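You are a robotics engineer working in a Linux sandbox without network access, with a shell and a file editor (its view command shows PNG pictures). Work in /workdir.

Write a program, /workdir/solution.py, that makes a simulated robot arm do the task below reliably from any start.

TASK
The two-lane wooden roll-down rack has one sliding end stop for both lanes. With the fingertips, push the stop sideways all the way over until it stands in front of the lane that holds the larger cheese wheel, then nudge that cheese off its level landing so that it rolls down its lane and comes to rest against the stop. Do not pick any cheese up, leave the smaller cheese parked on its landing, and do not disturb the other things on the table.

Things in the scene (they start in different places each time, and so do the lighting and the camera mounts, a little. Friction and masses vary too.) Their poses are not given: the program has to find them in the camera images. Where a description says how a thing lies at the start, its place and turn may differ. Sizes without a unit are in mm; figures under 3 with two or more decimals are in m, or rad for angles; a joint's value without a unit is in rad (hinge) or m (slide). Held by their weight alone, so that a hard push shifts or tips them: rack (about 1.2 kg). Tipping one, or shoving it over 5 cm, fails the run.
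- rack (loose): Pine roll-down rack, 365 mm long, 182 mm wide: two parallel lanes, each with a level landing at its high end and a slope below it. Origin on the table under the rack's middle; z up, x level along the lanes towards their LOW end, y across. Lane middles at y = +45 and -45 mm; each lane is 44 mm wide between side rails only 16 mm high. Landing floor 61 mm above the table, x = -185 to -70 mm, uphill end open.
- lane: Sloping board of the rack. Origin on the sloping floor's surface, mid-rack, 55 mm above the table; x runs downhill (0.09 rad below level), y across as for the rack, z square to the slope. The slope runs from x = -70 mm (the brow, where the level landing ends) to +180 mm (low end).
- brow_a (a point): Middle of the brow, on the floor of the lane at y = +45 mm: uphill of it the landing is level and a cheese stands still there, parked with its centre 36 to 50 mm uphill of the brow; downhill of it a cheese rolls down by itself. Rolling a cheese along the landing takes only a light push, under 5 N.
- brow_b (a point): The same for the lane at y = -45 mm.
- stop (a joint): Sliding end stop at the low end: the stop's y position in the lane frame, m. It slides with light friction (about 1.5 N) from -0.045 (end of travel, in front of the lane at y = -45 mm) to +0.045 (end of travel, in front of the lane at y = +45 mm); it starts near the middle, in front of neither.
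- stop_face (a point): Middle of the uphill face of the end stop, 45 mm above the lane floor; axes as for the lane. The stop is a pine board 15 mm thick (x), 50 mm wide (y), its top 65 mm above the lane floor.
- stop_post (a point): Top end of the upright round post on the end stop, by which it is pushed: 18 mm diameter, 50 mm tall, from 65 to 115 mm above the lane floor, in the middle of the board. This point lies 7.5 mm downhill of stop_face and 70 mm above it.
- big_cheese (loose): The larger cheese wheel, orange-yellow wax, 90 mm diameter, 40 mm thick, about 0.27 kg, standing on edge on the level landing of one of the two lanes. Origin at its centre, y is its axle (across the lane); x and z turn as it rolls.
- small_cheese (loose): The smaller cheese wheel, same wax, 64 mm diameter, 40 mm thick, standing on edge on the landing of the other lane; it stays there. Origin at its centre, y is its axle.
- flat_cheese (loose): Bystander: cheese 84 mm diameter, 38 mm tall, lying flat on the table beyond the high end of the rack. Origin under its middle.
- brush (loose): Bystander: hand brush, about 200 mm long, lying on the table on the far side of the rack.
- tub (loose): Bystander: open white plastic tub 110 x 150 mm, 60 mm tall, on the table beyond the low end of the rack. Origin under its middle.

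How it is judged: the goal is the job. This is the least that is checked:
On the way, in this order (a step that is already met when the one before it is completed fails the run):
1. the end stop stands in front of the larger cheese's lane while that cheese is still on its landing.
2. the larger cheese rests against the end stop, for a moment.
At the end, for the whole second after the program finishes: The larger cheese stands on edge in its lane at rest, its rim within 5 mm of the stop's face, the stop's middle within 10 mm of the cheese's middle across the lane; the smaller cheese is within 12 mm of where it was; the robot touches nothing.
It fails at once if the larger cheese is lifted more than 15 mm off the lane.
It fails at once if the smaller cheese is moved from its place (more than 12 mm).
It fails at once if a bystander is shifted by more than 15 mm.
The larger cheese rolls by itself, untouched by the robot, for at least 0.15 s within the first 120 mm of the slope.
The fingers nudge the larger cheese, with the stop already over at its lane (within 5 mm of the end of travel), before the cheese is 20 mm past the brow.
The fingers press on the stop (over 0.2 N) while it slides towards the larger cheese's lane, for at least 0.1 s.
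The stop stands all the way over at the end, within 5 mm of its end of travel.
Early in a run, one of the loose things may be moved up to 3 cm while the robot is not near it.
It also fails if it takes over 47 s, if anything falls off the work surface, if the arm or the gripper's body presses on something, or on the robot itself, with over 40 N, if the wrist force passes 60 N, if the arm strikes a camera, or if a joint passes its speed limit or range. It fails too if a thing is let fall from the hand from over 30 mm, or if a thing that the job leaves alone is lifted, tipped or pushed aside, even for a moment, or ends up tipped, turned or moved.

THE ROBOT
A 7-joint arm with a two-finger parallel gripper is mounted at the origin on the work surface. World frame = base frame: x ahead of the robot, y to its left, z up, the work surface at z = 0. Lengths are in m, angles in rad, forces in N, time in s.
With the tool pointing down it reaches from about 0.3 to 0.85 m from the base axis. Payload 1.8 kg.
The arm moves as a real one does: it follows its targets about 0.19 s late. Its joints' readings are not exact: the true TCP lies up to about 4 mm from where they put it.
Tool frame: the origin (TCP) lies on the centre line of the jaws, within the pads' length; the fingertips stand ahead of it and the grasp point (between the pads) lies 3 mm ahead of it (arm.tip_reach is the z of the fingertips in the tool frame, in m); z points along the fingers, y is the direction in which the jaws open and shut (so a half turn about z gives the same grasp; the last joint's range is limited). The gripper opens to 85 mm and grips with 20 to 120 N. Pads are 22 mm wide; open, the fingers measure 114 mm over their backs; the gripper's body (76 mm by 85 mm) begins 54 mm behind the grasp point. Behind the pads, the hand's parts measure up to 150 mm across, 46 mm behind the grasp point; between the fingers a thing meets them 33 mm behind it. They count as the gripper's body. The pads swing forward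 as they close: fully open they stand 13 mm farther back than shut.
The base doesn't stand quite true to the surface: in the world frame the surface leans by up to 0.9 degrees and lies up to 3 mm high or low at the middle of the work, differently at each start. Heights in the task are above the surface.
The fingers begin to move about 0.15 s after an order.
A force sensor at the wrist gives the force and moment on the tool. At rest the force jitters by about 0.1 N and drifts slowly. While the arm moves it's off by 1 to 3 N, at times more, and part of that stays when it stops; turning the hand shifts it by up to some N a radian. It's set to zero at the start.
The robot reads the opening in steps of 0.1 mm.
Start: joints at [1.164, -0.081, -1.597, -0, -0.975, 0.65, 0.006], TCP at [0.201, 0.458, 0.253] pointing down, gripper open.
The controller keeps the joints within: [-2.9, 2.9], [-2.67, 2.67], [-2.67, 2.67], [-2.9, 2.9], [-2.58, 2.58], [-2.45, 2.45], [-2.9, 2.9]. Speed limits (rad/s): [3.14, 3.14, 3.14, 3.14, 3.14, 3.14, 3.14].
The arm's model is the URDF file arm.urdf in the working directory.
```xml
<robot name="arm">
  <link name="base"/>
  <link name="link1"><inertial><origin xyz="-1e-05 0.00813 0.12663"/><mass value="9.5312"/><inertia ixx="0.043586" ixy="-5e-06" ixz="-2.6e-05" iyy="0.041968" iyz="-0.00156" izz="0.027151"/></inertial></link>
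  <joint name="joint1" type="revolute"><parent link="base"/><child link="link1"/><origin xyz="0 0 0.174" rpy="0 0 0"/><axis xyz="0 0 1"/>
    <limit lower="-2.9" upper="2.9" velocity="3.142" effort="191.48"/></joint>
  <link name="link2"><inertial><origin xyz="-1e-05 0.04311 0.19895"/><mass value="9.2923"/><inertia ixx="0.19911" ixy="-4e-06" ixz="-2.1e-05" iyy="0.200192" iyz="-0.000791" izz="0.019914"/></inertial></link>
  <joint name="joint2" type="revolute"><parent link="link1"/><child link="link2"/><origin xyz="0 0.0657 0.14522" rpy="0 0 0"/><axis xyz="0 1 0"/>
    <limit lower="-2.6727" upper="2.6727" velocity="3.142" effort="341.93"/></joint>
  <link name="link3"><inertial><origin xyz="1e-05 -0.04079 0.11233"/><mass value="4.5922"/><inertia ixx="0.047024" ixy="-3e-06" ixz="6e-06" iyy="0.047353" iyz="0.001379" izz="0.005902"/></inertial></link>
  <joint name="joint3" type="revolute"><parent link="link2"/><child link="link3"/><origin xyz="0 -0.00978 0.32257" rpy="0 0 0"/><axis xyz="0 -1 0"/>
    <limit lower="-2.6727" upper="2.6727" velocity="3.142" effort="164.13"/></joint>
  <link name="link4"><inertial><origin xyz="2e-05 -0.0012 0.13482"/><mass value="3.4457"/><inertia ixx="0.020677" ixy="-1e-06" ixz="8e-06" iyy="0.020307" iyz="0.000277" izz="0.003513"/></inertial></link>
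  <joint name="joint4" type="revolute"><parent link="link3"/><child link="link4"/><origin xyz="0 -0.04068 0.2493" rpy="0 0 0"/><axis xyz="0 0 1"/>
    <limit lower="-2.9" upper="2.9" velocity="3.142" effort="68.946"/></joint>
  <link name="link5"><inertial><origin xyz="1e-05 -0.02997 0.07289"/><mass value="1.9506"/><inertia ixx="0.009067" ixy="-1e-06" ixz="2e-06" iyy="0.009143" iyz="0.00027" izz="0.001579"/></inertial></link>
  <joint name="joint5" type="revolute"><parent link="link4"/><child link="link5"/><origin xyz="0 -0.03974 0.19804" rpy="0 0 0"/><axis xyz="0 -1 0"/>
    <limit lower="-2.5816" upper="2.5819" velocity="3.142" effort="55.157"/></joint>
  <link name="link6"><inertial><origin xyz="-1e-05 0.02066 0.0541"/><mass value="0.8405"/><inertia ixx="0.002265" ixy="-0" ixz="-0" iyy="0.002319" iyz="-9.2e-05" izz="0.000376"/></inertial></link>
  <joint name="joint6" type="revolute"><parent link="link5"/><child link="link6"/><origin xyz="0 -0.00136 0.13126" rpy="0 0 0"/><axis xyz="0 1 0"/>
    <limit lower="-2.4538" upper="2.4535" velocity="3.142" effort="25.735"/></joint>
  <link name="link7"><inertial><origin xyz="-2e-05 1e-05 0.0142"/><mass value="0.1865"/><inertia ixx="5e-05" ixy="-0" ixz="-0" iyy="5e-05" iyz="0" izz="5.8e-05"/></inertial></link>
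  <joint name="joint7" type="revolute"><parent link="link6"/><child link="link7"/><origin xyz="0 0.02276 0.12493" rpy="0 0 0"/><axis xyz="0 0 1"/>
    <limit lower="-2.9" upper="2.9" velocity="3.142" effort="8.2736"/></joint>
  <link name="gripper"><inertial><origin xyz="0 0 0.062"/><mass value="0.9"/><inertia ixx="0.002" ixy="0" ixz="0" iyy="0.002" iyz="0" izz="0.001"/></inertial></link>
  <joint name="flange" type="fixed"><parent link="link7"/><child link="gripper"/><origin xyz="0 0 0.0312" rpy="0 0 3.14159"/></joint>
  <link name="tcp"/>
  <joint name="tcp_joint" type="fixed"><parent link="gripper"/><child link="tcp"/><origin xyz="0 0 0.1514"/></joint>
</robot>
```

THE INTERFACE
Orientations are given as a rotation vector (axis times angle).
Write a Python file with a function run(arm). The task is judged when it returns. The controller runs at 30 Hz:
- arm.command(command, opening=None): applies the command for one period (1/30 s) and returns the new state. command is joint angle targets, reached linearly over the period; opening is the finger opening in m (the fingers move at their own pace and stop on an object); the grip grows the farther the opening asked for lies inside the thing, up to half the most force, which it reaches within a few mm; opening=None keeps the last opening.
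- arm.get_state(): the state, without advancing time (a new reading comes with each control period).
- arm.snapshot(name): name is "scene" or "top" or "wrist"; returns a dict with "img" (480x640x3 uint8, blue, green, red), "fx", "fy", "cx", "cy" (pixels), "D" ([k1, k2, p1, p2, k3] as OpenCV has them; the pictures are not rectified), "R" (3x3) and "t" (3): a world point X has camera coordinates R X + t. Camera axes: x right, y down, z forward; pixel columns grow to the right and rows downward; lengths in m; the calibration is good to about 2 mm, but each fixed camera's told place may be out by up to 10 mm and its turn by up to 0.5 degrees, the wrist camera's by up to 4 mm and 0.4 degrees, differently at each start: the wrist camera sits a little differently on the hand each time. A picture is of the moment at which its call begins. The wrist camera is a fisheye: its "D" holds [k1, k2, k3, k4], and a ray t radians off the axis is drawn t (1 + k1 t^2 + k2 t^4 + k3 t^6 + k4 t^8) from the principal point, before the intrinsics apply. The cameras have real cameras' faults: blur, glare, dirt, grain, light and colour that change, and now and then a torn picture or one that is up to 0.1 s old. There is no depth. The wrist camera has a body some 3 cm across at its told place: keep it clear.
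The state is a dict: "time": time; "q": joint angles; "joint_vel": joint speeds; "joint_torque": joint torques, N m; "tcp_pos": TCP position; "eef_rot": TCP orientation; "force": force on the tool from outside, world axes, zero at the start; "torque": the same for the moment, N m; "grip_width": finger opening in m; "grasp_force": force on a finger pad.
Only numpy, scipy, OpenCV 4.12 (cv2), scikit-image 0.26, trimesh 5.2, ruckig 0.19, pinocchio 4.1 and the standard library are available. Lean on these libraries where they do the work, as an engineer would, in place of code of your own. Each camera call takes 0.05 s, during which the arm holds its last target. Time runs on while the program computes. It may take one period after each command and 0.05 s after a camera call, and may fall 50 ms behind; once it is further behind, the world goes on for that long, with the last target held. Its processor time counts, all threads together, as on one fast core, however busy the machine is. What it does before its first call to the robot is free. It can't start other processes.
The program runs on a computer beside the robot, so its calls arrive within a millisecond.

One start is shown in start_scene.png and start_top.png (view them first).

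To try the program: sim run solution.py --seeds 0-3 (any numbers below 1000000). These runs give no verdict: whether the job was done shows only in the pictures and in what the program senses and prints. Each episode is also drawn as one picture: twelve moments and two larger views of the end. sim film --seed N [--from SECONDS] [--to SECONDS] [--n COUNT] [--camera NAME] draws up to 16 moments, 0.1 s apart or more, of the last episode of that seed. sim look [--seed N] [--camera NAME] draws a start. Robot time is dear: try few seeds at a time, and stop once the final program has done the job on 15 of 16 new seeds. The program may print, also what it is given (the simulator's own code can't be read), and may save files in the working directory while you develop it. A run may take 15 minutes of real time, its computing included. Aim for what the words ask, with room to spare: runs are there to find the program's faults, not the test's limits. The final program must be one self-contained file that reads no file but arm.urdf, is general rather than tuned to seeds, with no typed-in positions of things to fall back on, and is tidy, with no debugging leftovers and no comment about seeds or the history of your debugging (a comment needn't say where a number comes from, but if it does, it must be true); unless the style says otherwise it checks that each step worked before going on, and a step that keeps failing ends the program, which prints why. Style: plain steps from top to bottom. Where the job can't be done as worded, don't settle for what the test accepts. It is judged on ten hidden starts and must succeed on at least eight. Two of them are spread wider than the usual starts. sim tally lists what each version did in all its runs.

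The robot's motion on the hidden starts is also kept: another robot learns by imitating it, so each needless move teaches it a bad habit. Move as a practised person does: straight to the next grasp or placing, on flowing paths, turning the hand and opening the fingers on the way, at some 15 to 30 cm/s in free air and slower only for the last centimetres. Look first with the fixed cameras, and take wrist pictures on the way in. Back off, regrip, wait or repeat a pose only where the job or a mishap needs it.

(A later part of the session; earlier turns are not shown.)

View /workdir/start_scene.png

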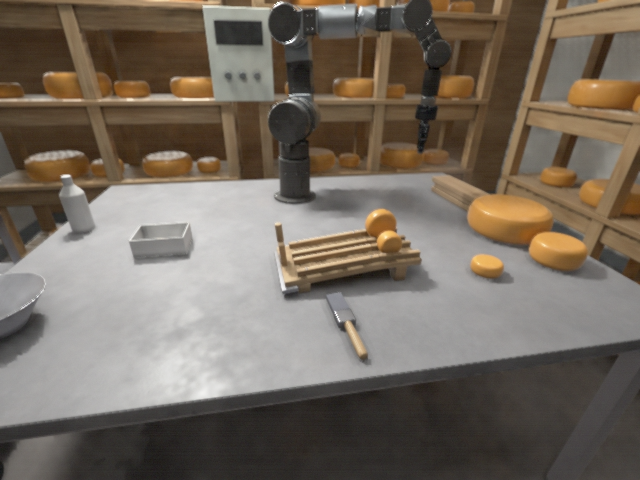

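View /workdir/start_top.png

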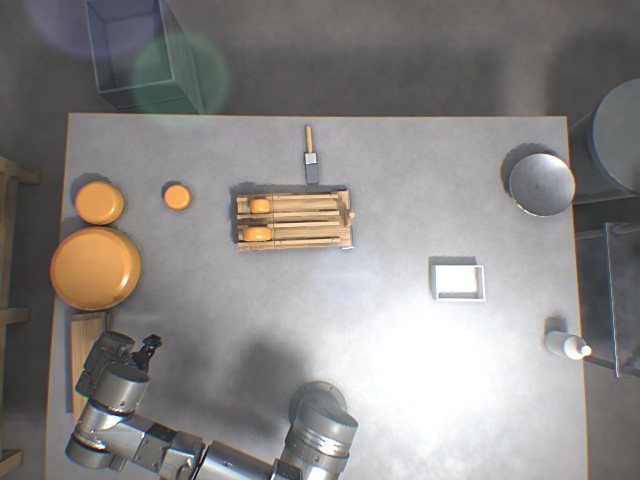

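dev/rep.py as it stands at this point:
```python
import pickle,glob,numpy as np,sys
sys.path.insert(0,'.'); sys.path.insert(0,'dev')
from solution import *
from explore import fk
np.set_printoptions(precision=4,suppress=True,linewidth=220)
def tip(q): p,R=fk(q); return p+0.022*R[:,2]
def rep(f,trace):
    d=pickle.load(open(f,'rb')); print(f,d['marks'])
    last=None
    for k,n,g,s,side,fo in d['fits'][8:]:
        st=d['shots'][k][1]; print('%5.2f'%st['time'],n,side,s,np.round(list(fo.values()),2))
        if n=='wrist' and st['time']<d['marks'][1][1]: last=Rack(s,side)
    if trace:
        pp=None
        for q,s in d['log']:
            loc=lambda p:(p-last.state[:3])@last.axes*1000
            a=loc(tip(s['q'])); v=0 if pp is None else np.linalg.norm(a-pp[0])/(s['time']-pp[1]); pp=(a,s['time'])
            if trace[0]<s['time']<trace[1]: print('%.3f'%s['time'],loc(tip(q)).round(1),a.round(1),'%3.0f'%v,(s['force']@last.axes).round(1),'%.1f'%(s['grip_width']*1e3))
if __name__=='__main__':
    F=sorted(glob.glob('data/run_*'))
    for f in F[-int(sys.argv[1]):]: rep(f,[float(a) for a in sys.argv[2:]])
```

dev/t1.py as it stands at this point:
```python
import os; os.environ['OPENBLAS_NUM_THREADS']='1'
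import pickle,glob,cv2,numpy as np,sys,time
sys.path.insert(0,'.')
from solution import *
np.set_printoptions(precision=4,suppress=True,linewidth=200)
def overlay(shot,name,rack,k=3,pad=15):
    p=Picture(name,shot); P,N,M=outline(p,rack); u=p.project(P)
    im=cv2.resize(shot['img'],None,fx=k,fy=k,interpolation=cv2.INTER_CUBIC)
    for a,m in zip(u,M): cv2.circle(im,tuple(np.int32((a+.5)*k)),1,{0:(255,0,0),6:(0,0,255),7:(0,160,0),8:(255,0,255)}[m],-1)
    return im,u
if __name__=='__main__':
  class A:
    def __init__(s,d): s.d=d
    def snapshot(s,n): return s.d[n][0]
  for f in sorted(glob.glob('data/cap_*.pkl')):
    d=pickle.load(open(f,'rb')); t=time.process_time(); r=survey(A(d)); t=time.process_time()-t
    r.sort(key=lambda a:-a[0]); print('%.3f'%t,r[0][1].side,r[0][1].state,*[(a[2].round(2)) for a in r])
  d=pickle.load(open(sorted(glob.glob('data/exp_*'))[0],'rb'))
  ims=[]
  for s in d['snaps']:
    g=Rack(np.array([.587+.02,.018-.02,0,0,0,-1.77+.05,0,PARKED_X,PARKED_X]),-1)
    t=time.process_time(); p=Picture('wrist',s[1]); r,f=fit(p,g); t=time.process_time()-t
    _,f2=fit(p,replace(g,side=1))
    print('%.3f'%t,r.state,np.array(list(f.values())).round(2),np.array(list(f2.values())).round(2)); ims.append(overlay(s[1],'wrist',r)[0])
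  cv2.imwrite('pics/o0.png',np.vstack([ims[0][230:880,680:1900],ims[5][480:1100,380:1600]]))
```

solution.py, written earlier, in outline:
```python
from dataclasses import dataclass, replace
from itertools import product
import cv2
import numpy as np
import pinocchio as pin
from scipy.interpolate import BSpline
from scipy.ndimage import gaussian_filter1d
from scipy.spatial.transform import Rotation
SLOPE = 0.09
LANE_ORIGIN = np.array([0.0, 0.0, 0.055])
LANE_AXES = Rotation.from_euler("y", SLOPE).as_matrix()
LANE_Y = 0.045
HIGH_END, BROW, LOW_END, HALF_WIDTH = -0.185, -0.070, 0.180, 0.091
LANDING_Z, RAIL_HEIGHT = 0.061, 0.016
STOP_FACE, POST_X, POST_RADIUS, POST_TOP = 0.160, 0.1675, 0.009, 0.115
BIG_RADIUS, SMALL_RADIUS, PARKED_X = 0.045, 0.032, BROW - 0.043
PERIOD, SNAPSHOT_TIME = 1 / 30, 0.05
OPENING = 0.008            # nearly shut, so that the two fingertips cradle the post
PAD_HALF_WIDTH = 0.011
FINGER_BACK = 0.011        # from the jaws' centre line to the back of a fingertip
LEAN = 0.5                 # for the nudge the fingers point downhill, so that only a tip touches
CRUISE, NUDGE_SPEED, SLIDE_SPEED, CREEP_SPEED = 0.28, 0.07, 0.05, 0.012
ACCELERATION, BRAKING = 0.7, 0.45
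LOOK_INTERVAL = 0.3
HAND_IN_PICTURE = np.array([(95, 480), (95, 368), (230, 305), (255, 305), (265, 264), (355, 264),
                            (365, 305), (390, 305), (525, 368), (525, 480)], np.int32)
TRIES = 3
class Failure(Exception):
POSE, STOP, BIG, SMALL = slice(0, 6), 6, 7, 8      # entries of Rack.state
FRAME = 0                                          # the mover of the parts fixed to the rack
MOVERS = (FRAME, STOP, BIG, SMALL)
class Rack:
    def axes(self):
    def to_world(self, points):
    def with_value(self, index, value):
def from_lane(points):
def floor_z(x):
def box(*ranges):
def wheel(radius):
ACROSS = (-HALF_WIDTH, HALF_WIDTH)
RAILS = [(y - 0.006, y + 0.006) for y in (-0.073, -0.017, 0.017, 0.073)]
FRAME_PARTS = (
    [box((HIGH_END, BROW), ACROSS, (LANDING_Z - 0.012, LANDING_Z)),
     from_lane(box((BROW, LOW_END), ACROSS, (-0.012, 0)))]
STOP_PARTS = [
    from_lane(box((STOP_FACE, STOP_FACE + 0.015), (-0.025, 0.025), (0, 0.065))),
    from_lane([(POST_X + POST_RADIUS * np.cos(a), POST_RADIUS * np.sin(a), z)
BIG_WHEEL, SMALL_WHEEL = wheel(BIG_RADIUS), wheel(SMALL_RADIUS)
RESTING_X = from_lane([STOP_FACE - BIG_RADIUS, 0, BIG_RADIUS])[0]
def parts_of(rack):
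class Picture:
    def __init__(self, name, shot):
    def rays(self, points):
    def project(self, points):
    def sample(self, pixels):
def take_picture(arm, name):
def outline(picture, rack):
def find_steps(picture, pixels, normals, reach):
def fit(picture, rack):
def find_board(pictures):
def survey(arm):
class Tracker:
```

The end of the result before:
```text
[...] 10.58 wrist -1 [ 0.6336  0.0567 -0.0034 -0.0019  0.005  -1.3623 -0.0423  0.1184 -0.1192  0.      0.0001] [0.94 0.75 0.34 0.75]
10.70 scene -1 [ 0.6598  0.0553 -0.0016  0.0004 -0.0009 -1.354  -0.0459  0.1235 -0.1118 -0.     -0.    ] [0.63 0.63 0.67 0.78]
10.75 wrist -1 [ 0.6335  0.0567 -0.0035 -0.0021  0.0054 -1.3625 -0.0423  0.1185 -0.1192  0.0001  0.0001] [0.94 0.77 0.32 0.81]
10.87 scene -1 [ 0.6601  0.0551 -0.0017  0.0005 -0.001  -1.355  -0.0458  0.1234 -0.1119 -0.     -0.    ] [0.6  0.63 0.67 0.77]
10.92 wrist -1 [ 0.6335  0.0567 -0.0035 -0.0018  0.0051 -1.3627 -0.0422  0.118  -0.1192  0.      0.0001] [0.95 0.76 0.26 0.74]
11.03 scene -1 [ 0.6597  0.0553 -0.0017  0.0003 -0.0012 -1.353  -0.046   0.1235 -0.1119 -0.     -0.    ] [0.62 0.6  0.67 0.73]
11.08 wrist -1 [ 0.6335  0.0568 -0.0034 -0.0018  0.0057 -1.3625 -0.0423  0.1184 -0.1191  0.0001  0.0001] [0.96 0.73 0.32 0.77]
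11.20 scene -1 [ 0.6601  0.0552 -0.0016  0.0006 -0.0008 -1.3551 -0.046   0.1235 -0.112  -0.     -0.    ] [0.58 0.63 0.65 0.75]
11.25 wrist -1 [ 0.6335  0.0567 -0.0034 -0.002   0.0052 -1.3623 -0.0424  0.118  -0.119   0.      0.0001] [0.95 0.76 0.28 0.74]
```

```bash
cd /workdir; cat > dev/push.py <<'E'
import sys; sys.path.insert(0,'dev')
from rep import *
for f in sorted(glob.glob('data/run_*'))[-int(sys.argv[1]):]:
    d=pickle.load(open(f,'rb')); m=dict(d['marks'][::-1])
    W=[x for x in d['fits'] if x[1]=='wrist' and d['shots'][x[0]][1]['time']<m['slide_stop']]
    r=Rack(np.median([x[3] for x in W[-3:]],0),W[-1][4]); print(f,r.side,'stop',r.state[6])
    rows=[]
    for q,s in d['log']:
        if m['slide_stop']+.1<s['time']<m['leave_post']+0.4:
            loc=lambda p:(p-r.state[:3])@r.axes*1000
            F=s['force']@r.axes; rows.append((loc(tip(q))[1]*r.side,loc(tip(s['q']))[1]*r.side,-F[1]*r.side,F[0],F[2]))
    for n,c in zip(('cmd','act','Fy ','Fx ','Fz '),np.array(rows).T): print(n,' '.join('%5.1f'%v for v in c))
E
python3 dev/push.py 4
```

```text
data/run_1799215647538347598.pkl -1 stop 0.00282953189361922
cmd -26.2 -24.5 -22.8 -21.2 -19.5 -17.8 -16.2 -14.5 -12.8 -11.2  -9.5  -7.8  -6.2  -4.5  -2.8  -1.2   0.5   2.2   3.8   5.5   7.2   8.8  10.5  12.2  13.8  15.5  17.0  18.4  19.7  20.8  21.8  22.7  23.5  24.0  24.5  24.9  24.9  24.9  24.4  23.5  22.2  20.8  19.3  17.9  16.7  15.9  15.4  15.3  15.5
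act -35.1 -33.9 -32.8 -31.5 -29.8 -28.0 -26.1 -24.4 -23.5 -22.1 -20.4 -18.4 -16.4 -14.5 -12.8 -11.1  -9.3  -7.6  -5.8  -4.1  -2.3  -0.6   1.2   3.0   4.7   6.4   8.0   9.7  11.4  13.1  14.7  16.2  17.5  18.8  20.0  21.0  21.9  22.6  23.0  23.1  23.4  23.7  23.8  24.0  24.3  24.7  24.8  24.8  24.6
Fy   -0.3   0.2   0.4   0.3   0.1   0.3   0.5   0.3   2.6   2.4   2.3   2.1   1.7   1.5   1.8   1.5   1.7   1.7   1.7   2.0   1.5   2.0   1.9   1.8   1.7   1.8   1.7   1.8   1.7   1.9   1.5   1.3   2.0   1.8   1.6   1.7   1.6   1.5   2.1   3.1   2.7   2.2   2.3   2.2   1.9   1.4   1.4   0.2  -0.1
Fx    0.3   0.5   0.6   0.9   0.3   0.4   0.4  -0.1  -0.8  -0.2   0.0  -0.1   0.4   0.2  -0.2  -0.1  -0.3  -0.2  -0.2   0.0  -0.3  -0.3  -0.3  -0.5  -0.5  -0.3  -0.7  -0.6  -0.8  -0.3  -0.3  -0.2  -0.2  -0.2   0.0  -0.1  -0.1  -0.3  -0.4  -0.7  -0.1   0.1  -0.5  -0.2   1.5   2.5   2.8   1.5   1.0
Fz   -0.5  -0.3  -0.1   0.3   0.3  -0.0  -0.2   0.2  -0.2  -0.9   0.0  -0.2   0.2   0.5   0.5   0.8   0.9   0.9   0.7   1.3   1.2   1.3   1.5   1.2   1.1   1.3   1.3   1.2   1.3   1.0   1.2   1.2   1.2   1.4   1.5   1.4   1.3   1.4   1.4   0.7   0.3  -0.2  -1.2  -1.6  -2.3  -1.7  -2.3  -1.6  -1.7
data/run_1799215648687154203.pkl -1 stop 0.006098026455961132
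cmd -30.0 -28.3 -26.6 -25.0 -23.3 -21.6 -20.0 -18.3 -16.6 -15.0 -13.3 -11.6 -10.0  -8.3  -6.6  -5.0  -3.3  -1.6   0.0   1.7   3.4   5.0   6.7   8.4  10.0  11.6  13.1  14.4  15.7  16.7  17.7  18.5  19.2  19.7  20.1  20.3  20.3  20.3  19.8  18.9  17.7  16.3  15.0  13.7  12.7  12.1  11.9  12.1  12.8
act -39.8 -38.5 -37.1 -35.6 -33.8 -32.2 -31.4 -30.1 -28.2 -26.0 -23.9 -22.0 -20.3 -18.6 -16.8 -15.0 -13.2 -11.4  -9.6  -7.8  -6.1  -4.3  -2.6  -0.9   0.8   2.5   4.2   5.9   7.5   9.2  10.7  12.2  13.6  14.8  15.9  16.8  17.7  18.0  18.1  18.8  19.4  19.5  19.5  19.7  20.8  22.5  23.4  22.6  20.2
Fy   -0.8  -0.3  -0.3   0.0  -0.1   0.2   2.3   2.6   1.7   1.2   0.3   1.0   1.2   1.8   1.7   1.8   1.0   1.2   1.2   1.1   0.8   0.9   1.7   1.5   1.3   1.5   1.5   1.8   1.6   1.4   1.5   1.3   1.2   1.0   0.9   1.0   0.9   2.0   3.0   2.2   1.4   1.7   1.9   3.3   2.5   0.3  -1.2  -2.0  -1.3
Fx    0.3   0.5   0.3   0.2   0.3   0.0   0.2   0.1   0.3   0.3  -0.1  -0.2  -0.2  -0.3  -0.3  -0.2   0.1   0.2   0.3   0.1   0.1   0.4  -0.0   0.4   0.5   0.4   0.8   0.6   0.4   0.4   0.4   0.8   0.9   1.0   1.1   1.0   0.9   1.0   1.0   0.9   0.7   0.4   0.4   0.7   1.5   2.4   1.6   0.4   0.8
Fz   -0.1   0.3   0.2   0.2  -0.1  -0.1  -0.6  -0.9  -0.4   0.4   0.9   1.1   1.2   1.3   1.2   1.3   1.6   1.4   1.5   1.9   2.0   2.0   1.7   1.9   2.0   2.1   2.2   2.3   1.8   1.7   1.7   1.6   1.7   1.5   1.7   1.0   1.1   1.5   0.7   1.0   1.6   1.0   0.7   0.7  -1.4  -3.0  -2.8  -1.4  -0.5
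data/run_1799215649510689543.pkl -1 stop -0.012030435550315409
cmd -12.2 -10.5  -8.8  -7.2  -5.5  -3.8  -2.2  -0.5   1.2   2.8   4.5   6.2   7.8   9.5  11.2  12.8  14.5  16.2  17.8  18.8  19.7  20.5  21.1  21.5  21.9  21.9  21.9  21.4  20.5  19.3  17.9  16.5  15.2  14.1  13.4  13.1  13.3  13.7  14.6
act -22.4 -21.2 -19.7 -17.9 -16.0 -14.1 -12.4 -11.7 -10.5  -8.6  -6.5  -4.4  -2.5  -0.8   1.0   2.7   4.5   6.3   8.0   9.8  11.6  13.4  15.0  16.4  17.6  18.5  18.7  18.8  19.5  20.2  20.2  20.2  20.4  21.4  23.3  24.0  23.1  20.4  17.5
Fy    1.6   2.0   1.9   2.1   1.7   1.8   1.4   3.6   3.8   3.4   3.4   3.3   3.5   3.6   3.6   3.7   3.7   3.2   3.1   3.3   3.0   3.0   3.4   3.1   3.1   3.1   4.6   5.1   4.6   3.6   4.0   4.1   5.3   5.0   2.7   1.2   0.3   1.5   2.9
Fx    1.3   1.2   1.5   1.3   1.2   1.1   1.1   0.8   0.5   0.5   0.8   0.7   1.0   1.1   0.7   0.6   0.6   0.3   0.5   0.7   0.4   0.5   0.4   0.4   0.5   0.4   0.7   0.8   0.8   0.8   0.5   0.5   0.4   1.7   3.2   2.8   1.8   2.0   1.8
Fz   -0.4   0.0   0.1   0.1  -0.2  -0.5  -0.1  -0.5  -1.0  -0.5   0.7   0.6   0.4   0.8   1.2   1.4   1.9   1.6   1.6   1.2   1.3   1.2   1.3   1.3   1.4   1.3   1.0   0.4   0.8   1.5   0.7   0.2   0.3  -2.3  -3.2  -2.5  -1.1  -0.4   0.0
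data/run_1799215650387972701.pkl -1 stop 0.009999516597950632
cmd -33.9 -32.3 -30.6 -28.9 -27.3 -25.6 -23.9 -22.3 -20.6 -18.9 -17.3 -15.6 -13.9 -12.3 -10.6  -8.9  -7.3  -5.6  -3.9  -2.3  -0.6   1.1   2.7   4.4   6.1   7.7   9.4  11.1  12.6  14.0  15.3  16.4  17.5  18.3  19.1  19.7  20.2  20.6  20.6  20.6  20.1  19.1  17.9  16.6  15.2  13.9  12.9  12.3  12.1  12.3  12.9  13.9
act -43.0 -41.9 -40.9 -39.6 -38.0 -36.2 -34.7 -33.7 -32.1 -30.4 -28.5 -26.4 -24.4 -22.5 -20.7 -18.8 -17.0 -15.2 -13.4 -11.6  -9.9  -8.2  -6.5  -4.8  -3.1  -1.4   0.3   2.0   3.7   5.4   7.1   8.7  10.3  11.8  13.1  14.4  15.6  16.6  17.6  18.3  18.7  19.0  19.5  19.8  19.8  19.8  20.2  21.2  22.0  21.9  20.9  19.2
Fy   -0.9  -0.9  -1.1  -1.1  -0.9  -0.9   0.5   1.4   1.3   1.1   1.0   0.9   0.7   1.0   1.2   1.0   1.0   1.0   0.8   0.8   1.2   1.4   1.0   1.0   1.2   1.0   1.0   1.1   0.9   0.9   1.1   0.8   0.7   0.5   0.3   0.6   0.3   0.5   0.7   0.7   1.2   1.7   1.1   0.6   0.8   1.1   1.4   0.4  -0.7  -1.6  -1.4  -0.4
Fx   -0.4  -0.1  -0.3  -0.0  -0.3  -0.3  -0.7  -0.9  -0.3  -0.0  -0.2   0.0   0.3  -0.1   0.3   0.2  -0.0   0.4   0.0  -0.0   0.0   0.1   0.3   0.2   0.6   0.4   0.3   0.1   0.3   0.1   0.2   0.4   0.1   0.5   0.5   0.4   0.1  -0.1   0.2   0.3  -0.3  -0.3   0.1   0.2   0.1   0.2   1.2   2.4   1.7   0.6   0.5   0.8
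Fz   -1.0  -0.3  -0.2  -0.4   0.2   0.0   0.8   1.4   1.5   1.8   1.9   1.8   1.7   1.6   1.6   2.0   2.0   1.9   2.0   2.0   1.9   2.0   2.0   1.8   1.8   1.5   1.8   2.0   1.6   1.5   1.8   1.8   1.5   1.6   1.9   2.0   1.6   1.5   1.8   1.8   1.9   1.3   0.9   0.6   0.0  -0.5  -1.6  -1.5  -1.7  -1.2  -0.8  -0.6
```

```bash
cd /workdir; cat > dev/resid.py <<'E'
import sys; sys.path.insert(0,'dev')
from t1 import *
d=pickle.load(open(sorted(glob.glob('data/exp_*'))[0],'rb'))
ims=[]
g=Rack(np.array([.586,.018,0,0,0,-1.78,0.005,PARKED_X,PARKED_X,0,0]),-1)
items=[(d['snaps'][k][1],g) for k in (0,1,2,5)]
for f in sorted(glob.glob('data/run_*'))[-4:-2]:
    r=pickle.load(open(f,'rb')); W=[x for x in r['fits'] if x[1]=='wrist']
    for x in (W[6],W[-1]): items.append((r['shots'][x[0]][2],Rack(x[3],x[4])))
for sh,g in items:
    p=Picture('wrist',sh); r,f=fit(p,g); P,N,M=outline(p,r); u=p.project(P); o,st=find_steps(p,u,N,4)
    print(r.state,[np.median(o[M==m]).round(2) for m in MOVERS])
    im=cv2.resize(sh['img'],None,fx=2,fy=2)//2
    for a,n,b in zip(u,N,o):
        cv2.line(im,tuple(np.int32(a*2)),tuple(np.int32((a+n*b*6)*2)),(0,255,0) if b>0 else (0,0,255),1)
    c=np.clip(np.int32((u.max(0)+u.min(0)))-(400,230),0,np.array(im.shape[1::-1])-(800,460)); ims.append(im[c[1]:c[1]+460,c[0]:c[0]+800])
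cv2.imwrite('pics/show.png',np.vstack([np.hstack(ims[i:i+2]) for i in range(0,len(ims),2)]))
E
python3 dev/resid.py
```

View /workdir/pics/show.png

```text
[ 0.5851  0.0175 -0.0032 -0.0021  0.0029 -1.7826  0.0062 -0.1144 -0.1106 -0.0001 -0.0002] [np.float64(0.05), np.float64(0.02), np.float64(-0.5), np.float64(-0.1)]
[ 0.5854  0.0181 -0.0023 -0.0029  0.0004 -1.7802  0.006  -0.1161 -0.1116  0.0001  0.0002] [np.float64(0.07), np.float64(0.3), np.float64(-0.47), np.float64(-0.35)]
[ 0.5869  0.0157 -0.0018 -0.0011  0.0036 -1.78    0.0064 -0.1194 -0.1144  0.0002  0.0001] [np.float64(-0.03), np.float64(0.01), np.float64(-0.37), np.float64(-0.41)]
[ 0.5864  0.0185 -0.0022 -0.0024  0.0025 -1.7781  0.0068 -0.1151 -0.1107 -0.0001  0.    ] [np.float64(-0.07), np.float64(-0.41), np.float64(-0.07), np.float64(-0.33)]
[ 0.5392 -0.0518 -0.0033 -0.0002  0.0003 -1.5394 -0.0431 -0.1089 -0.1211  0.0003  0.0001] [np.float64(-0.06), np.float64(0.33), np.float64(-0.15), np.float64(-0.06)]
[ 0.538  -0.0562 -0.006  -0.0031  0.0049 -1.5396 -0.0458  0.1185 -0.1194  0.0006 -0.0001] [np.float64(0.03), np.float64(-0.14), np.float64(-0.58), np.float64(-0.15)]
[ 0.584   0.0186 -0.0023 -0.0025  0.0013 -1.8012 -0.0426 -0.1156 -0.1111  0.0004  0.0001] [np.float64(0.04), np.float64(-0.42), np.float64(-0.34), np.float64(-0.74)]
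[ 0.5825  0.0156 -0.0028 -0.0058  0.0056 -1.7997 -0.0451  0.1233 -0.1128  0.0006  0.    ] [np.float64(0.1), np.float64(-0.24), np.float64(-0.71), np.float64(-0.5)]
```

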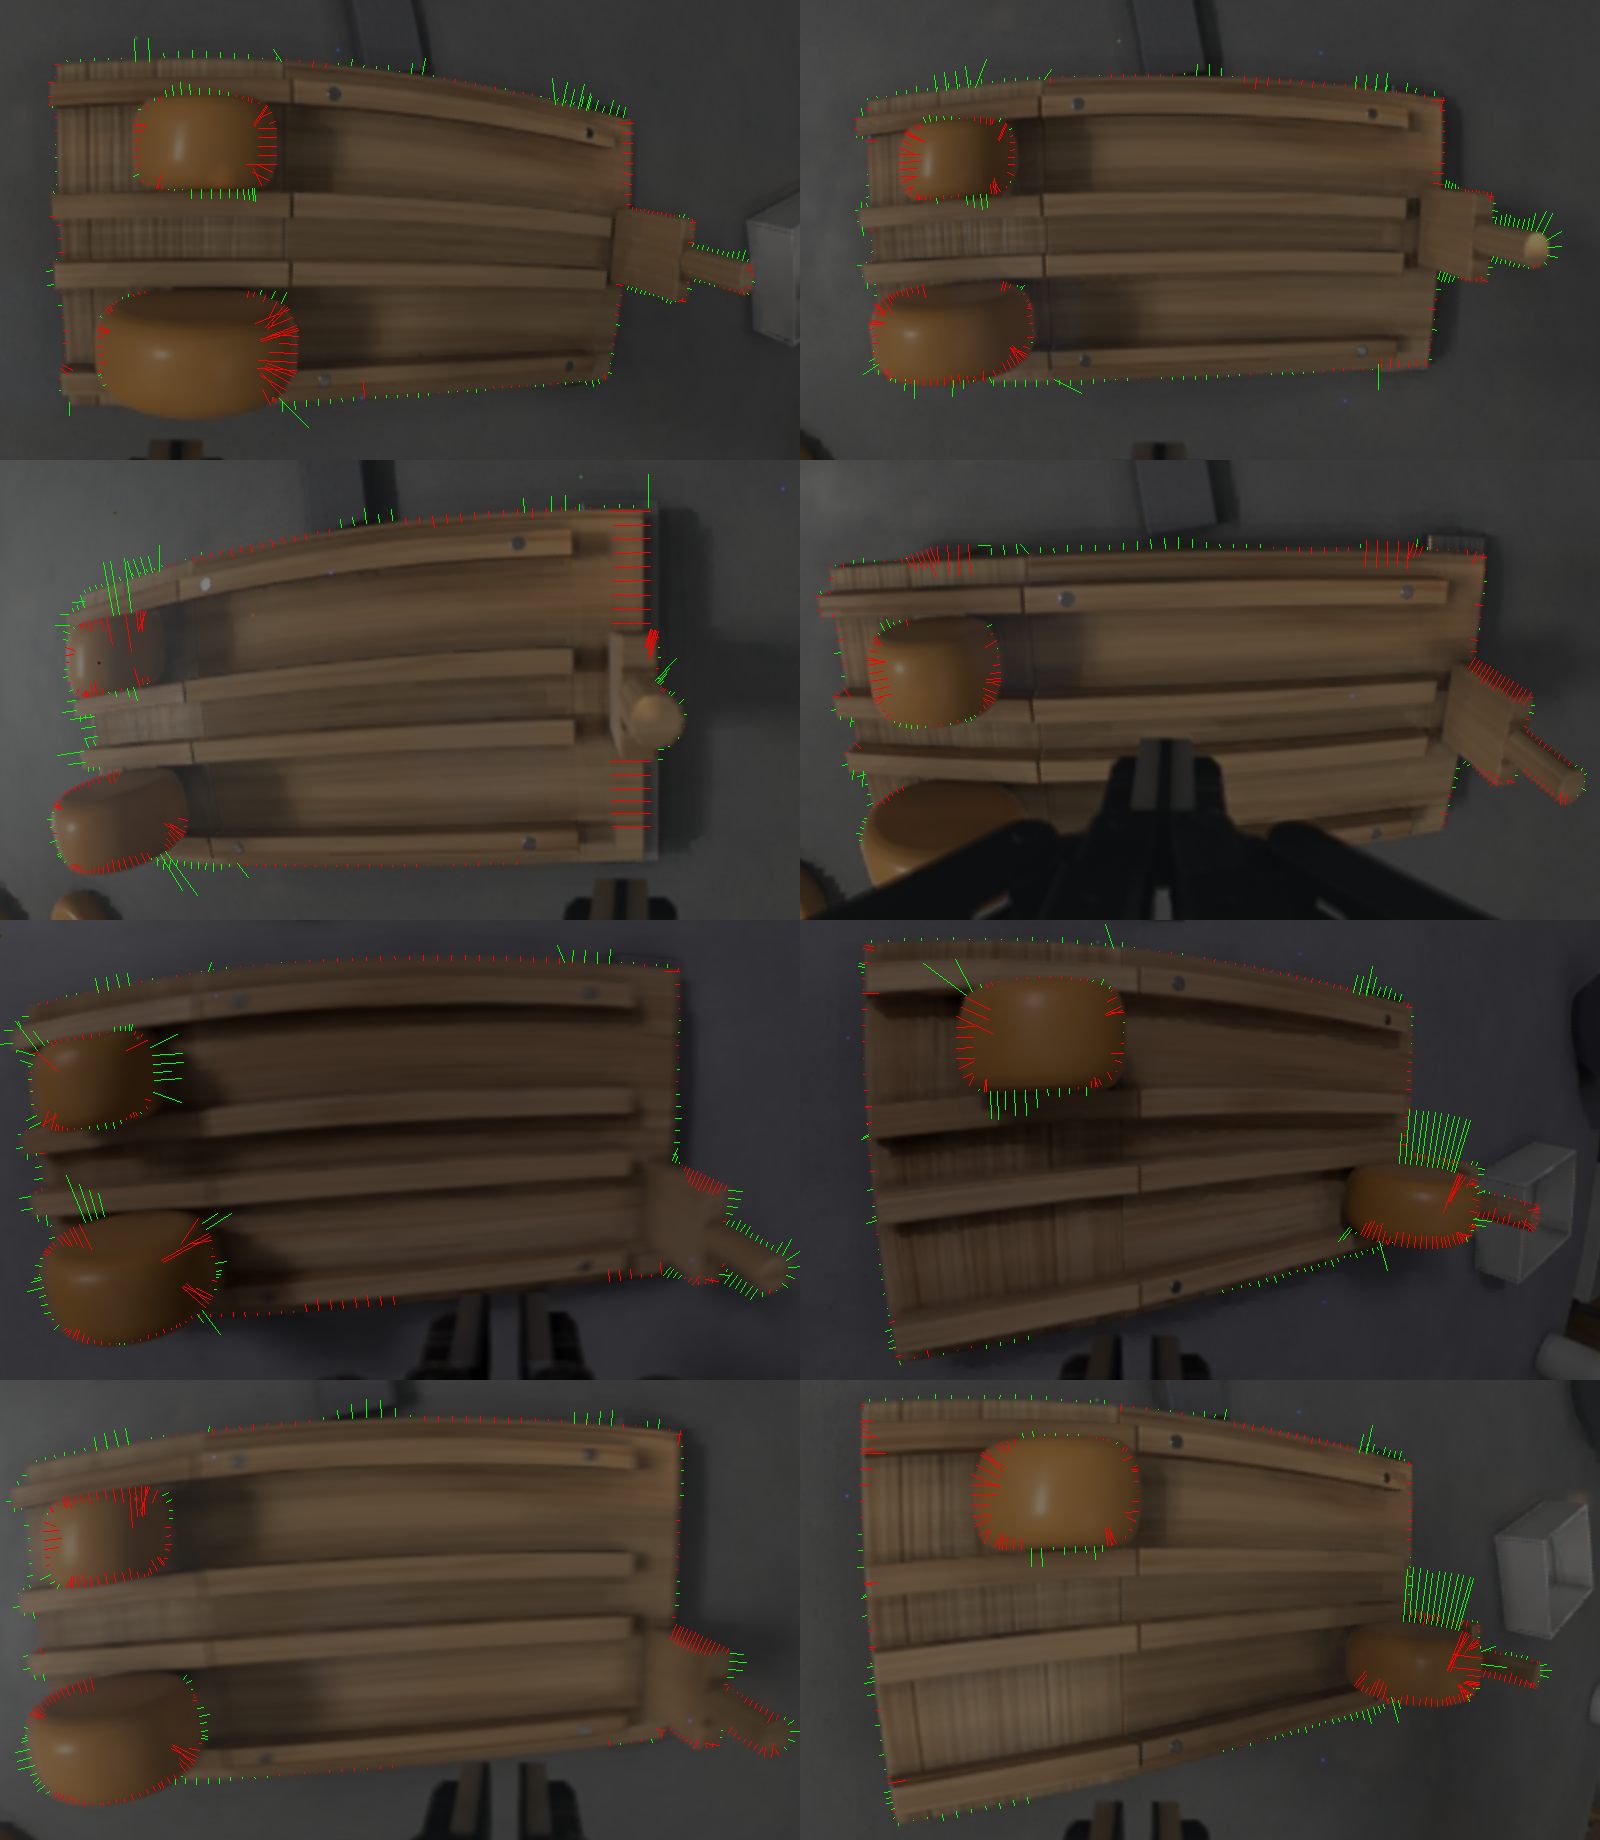

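```bash
cd /workdir; cat > dev/tune.py <<'E'
import sys; sys.path.insert(0,'dev')
from t1 import *
import solution as S
d=pickle.load(open(sorted(glob.glob('data/exp_*'))[0],'rb'))
g=Rack(np.array([.586,.018,0,0,0,-1.78,0.005,PARKED_X,PARKED_X,0,0]),-1)
items=[(Picture('wrist',d['snaps'][k][1]),g) for k in (0,1,2,4,5,6,7)]
for f in sorted(glob.glob('data/run_*'))[-4:]:
    r=pickle.load(open(f,'rb')); W=[x for x in r['fits'] if x[1]=='wrist']
    for x in (W[1],W[-20],W[-1]) if 0 else (W[1],W[4],W[7],W[-1]): items.append((Picture('wrist',r['shots'][x[0]][2]),Rack(x[3],x[4])))
def build(p):
    A=(-p['hw'],p['hw']); c=p['ch']
    S.FRAME_PARTS=([box((p['hi'],BROW),A,(LANDING_Z-p['th'],LANDING_Z)),from_lane(box((BROW,p['lo']),A,(-p['th'],0)))]
    +[box((p['hi'],BROW),r,(LANDING_Z,LANDING_Z+RAIL_HEIGHT)) for r in RAILS]+[from_lane(box((BROW,.145),r,(0,RAIL_HEIGHT))) for r in RAILS]
    +[box((x-.015,x+.015),(-p['fw'],p['fw']),(0,floor_z(x)-.01)) for x in (-p['fx'],p['fx'])])
    f=p['face']
    S.STOP_PARTS=[from_lane(np.vstack([box((f+c,f+.015-c),(-.025,.025),(0,.065-c)),box((f,f+.015),(-.025+c,.025-c),(0,.065-c)),box((f+c,f+.015-c),(-.025+c,.025-c),(0,.065))])),
      from_lane([(f+.0075+.009*np.cos(a),.009*np.sin(a),z) for a in np.linspace(0,2*np.pi,12,endpoint=False) for z in (.065,p['top'])])]
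    def wheel(R):
        return np.array([(r*np.cos(a),s*y,r*np.sin(a)) for y,r in [(.02,R-p['a']),(.016,R-p['b']),(.008,R-p['c'])] for s in(-1,1) for a in np.linspace(0,2*np.pi,32,endpoint=False)])
    S.BIG_WHEEL,S.SMALL_WHEEL=wheel(.045),wheel(.032)
def cost(p):
    build(p); c=np.zeros(3)
    for pic,g in items:
        r,f=fit(pic,g); P,N,M=outline(pic,r); o,_=find_steps(pic,pic.project(P),N,3); e=np.minimum(abs(o),1.5)**2
        c+=[e[M==0].mean(),e[M==6].mean() if (M==6).any() else 0,e[M>6].mean() if (M>6).any() else 0]
    return c/len(items)
p=dict(hw=.091,hi=-.185,lo=.18,th=.012,fw=.091,fx=.13,face=.16,ch=0.,top=.115,a=.01,b=.0035,c=.0003)
c=cost(p); print(c)
for it in range(2):
  for k in p:
    if k in('hw','hi'): continue
    for st in (.001,-.001):
        while 1:
            q=dict(p); q[k]+=st*(.5 if k in 'bc' else 1)
            if k=='ch' and q[k]<0: break
            e=cost(q)
            if e@[2,1,1]<c@[2,1,1]-.002: p,c=q,e
            else: break
  print({k:round(v,4) for k,v in p.items()},c)
E
time python3 dev/tune.py
```

```text
[0.3607 0.4915 0.8213]
{'hw': 0.091, 'hi': -0.185, 'lo': 0.179, 'th': 0.017, 'fw': 0.09, 'fx': 0.13, 'face': 0.16, 'ch': 0.001, 'top': 0.114, 'a': 0.011, 'b': 0.004, 'c': 0.0013} [0.2996 0.4025 0.6923]
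{'hw': 0.091, 'hi': -0.185, 'lo': 0.178, 'th': 0.017, 'fw': 0.09, 'fx': 0.129, 'face': 0.16, 'ch': 0.002, 'top': 0.114, 'a': 0.011, 'b': 0.0045, 'c': 0.0013} [0.2932 0.3438 0.6861]

real	0m35.196s
user	0m34.823s
sys	0m0.270s
```

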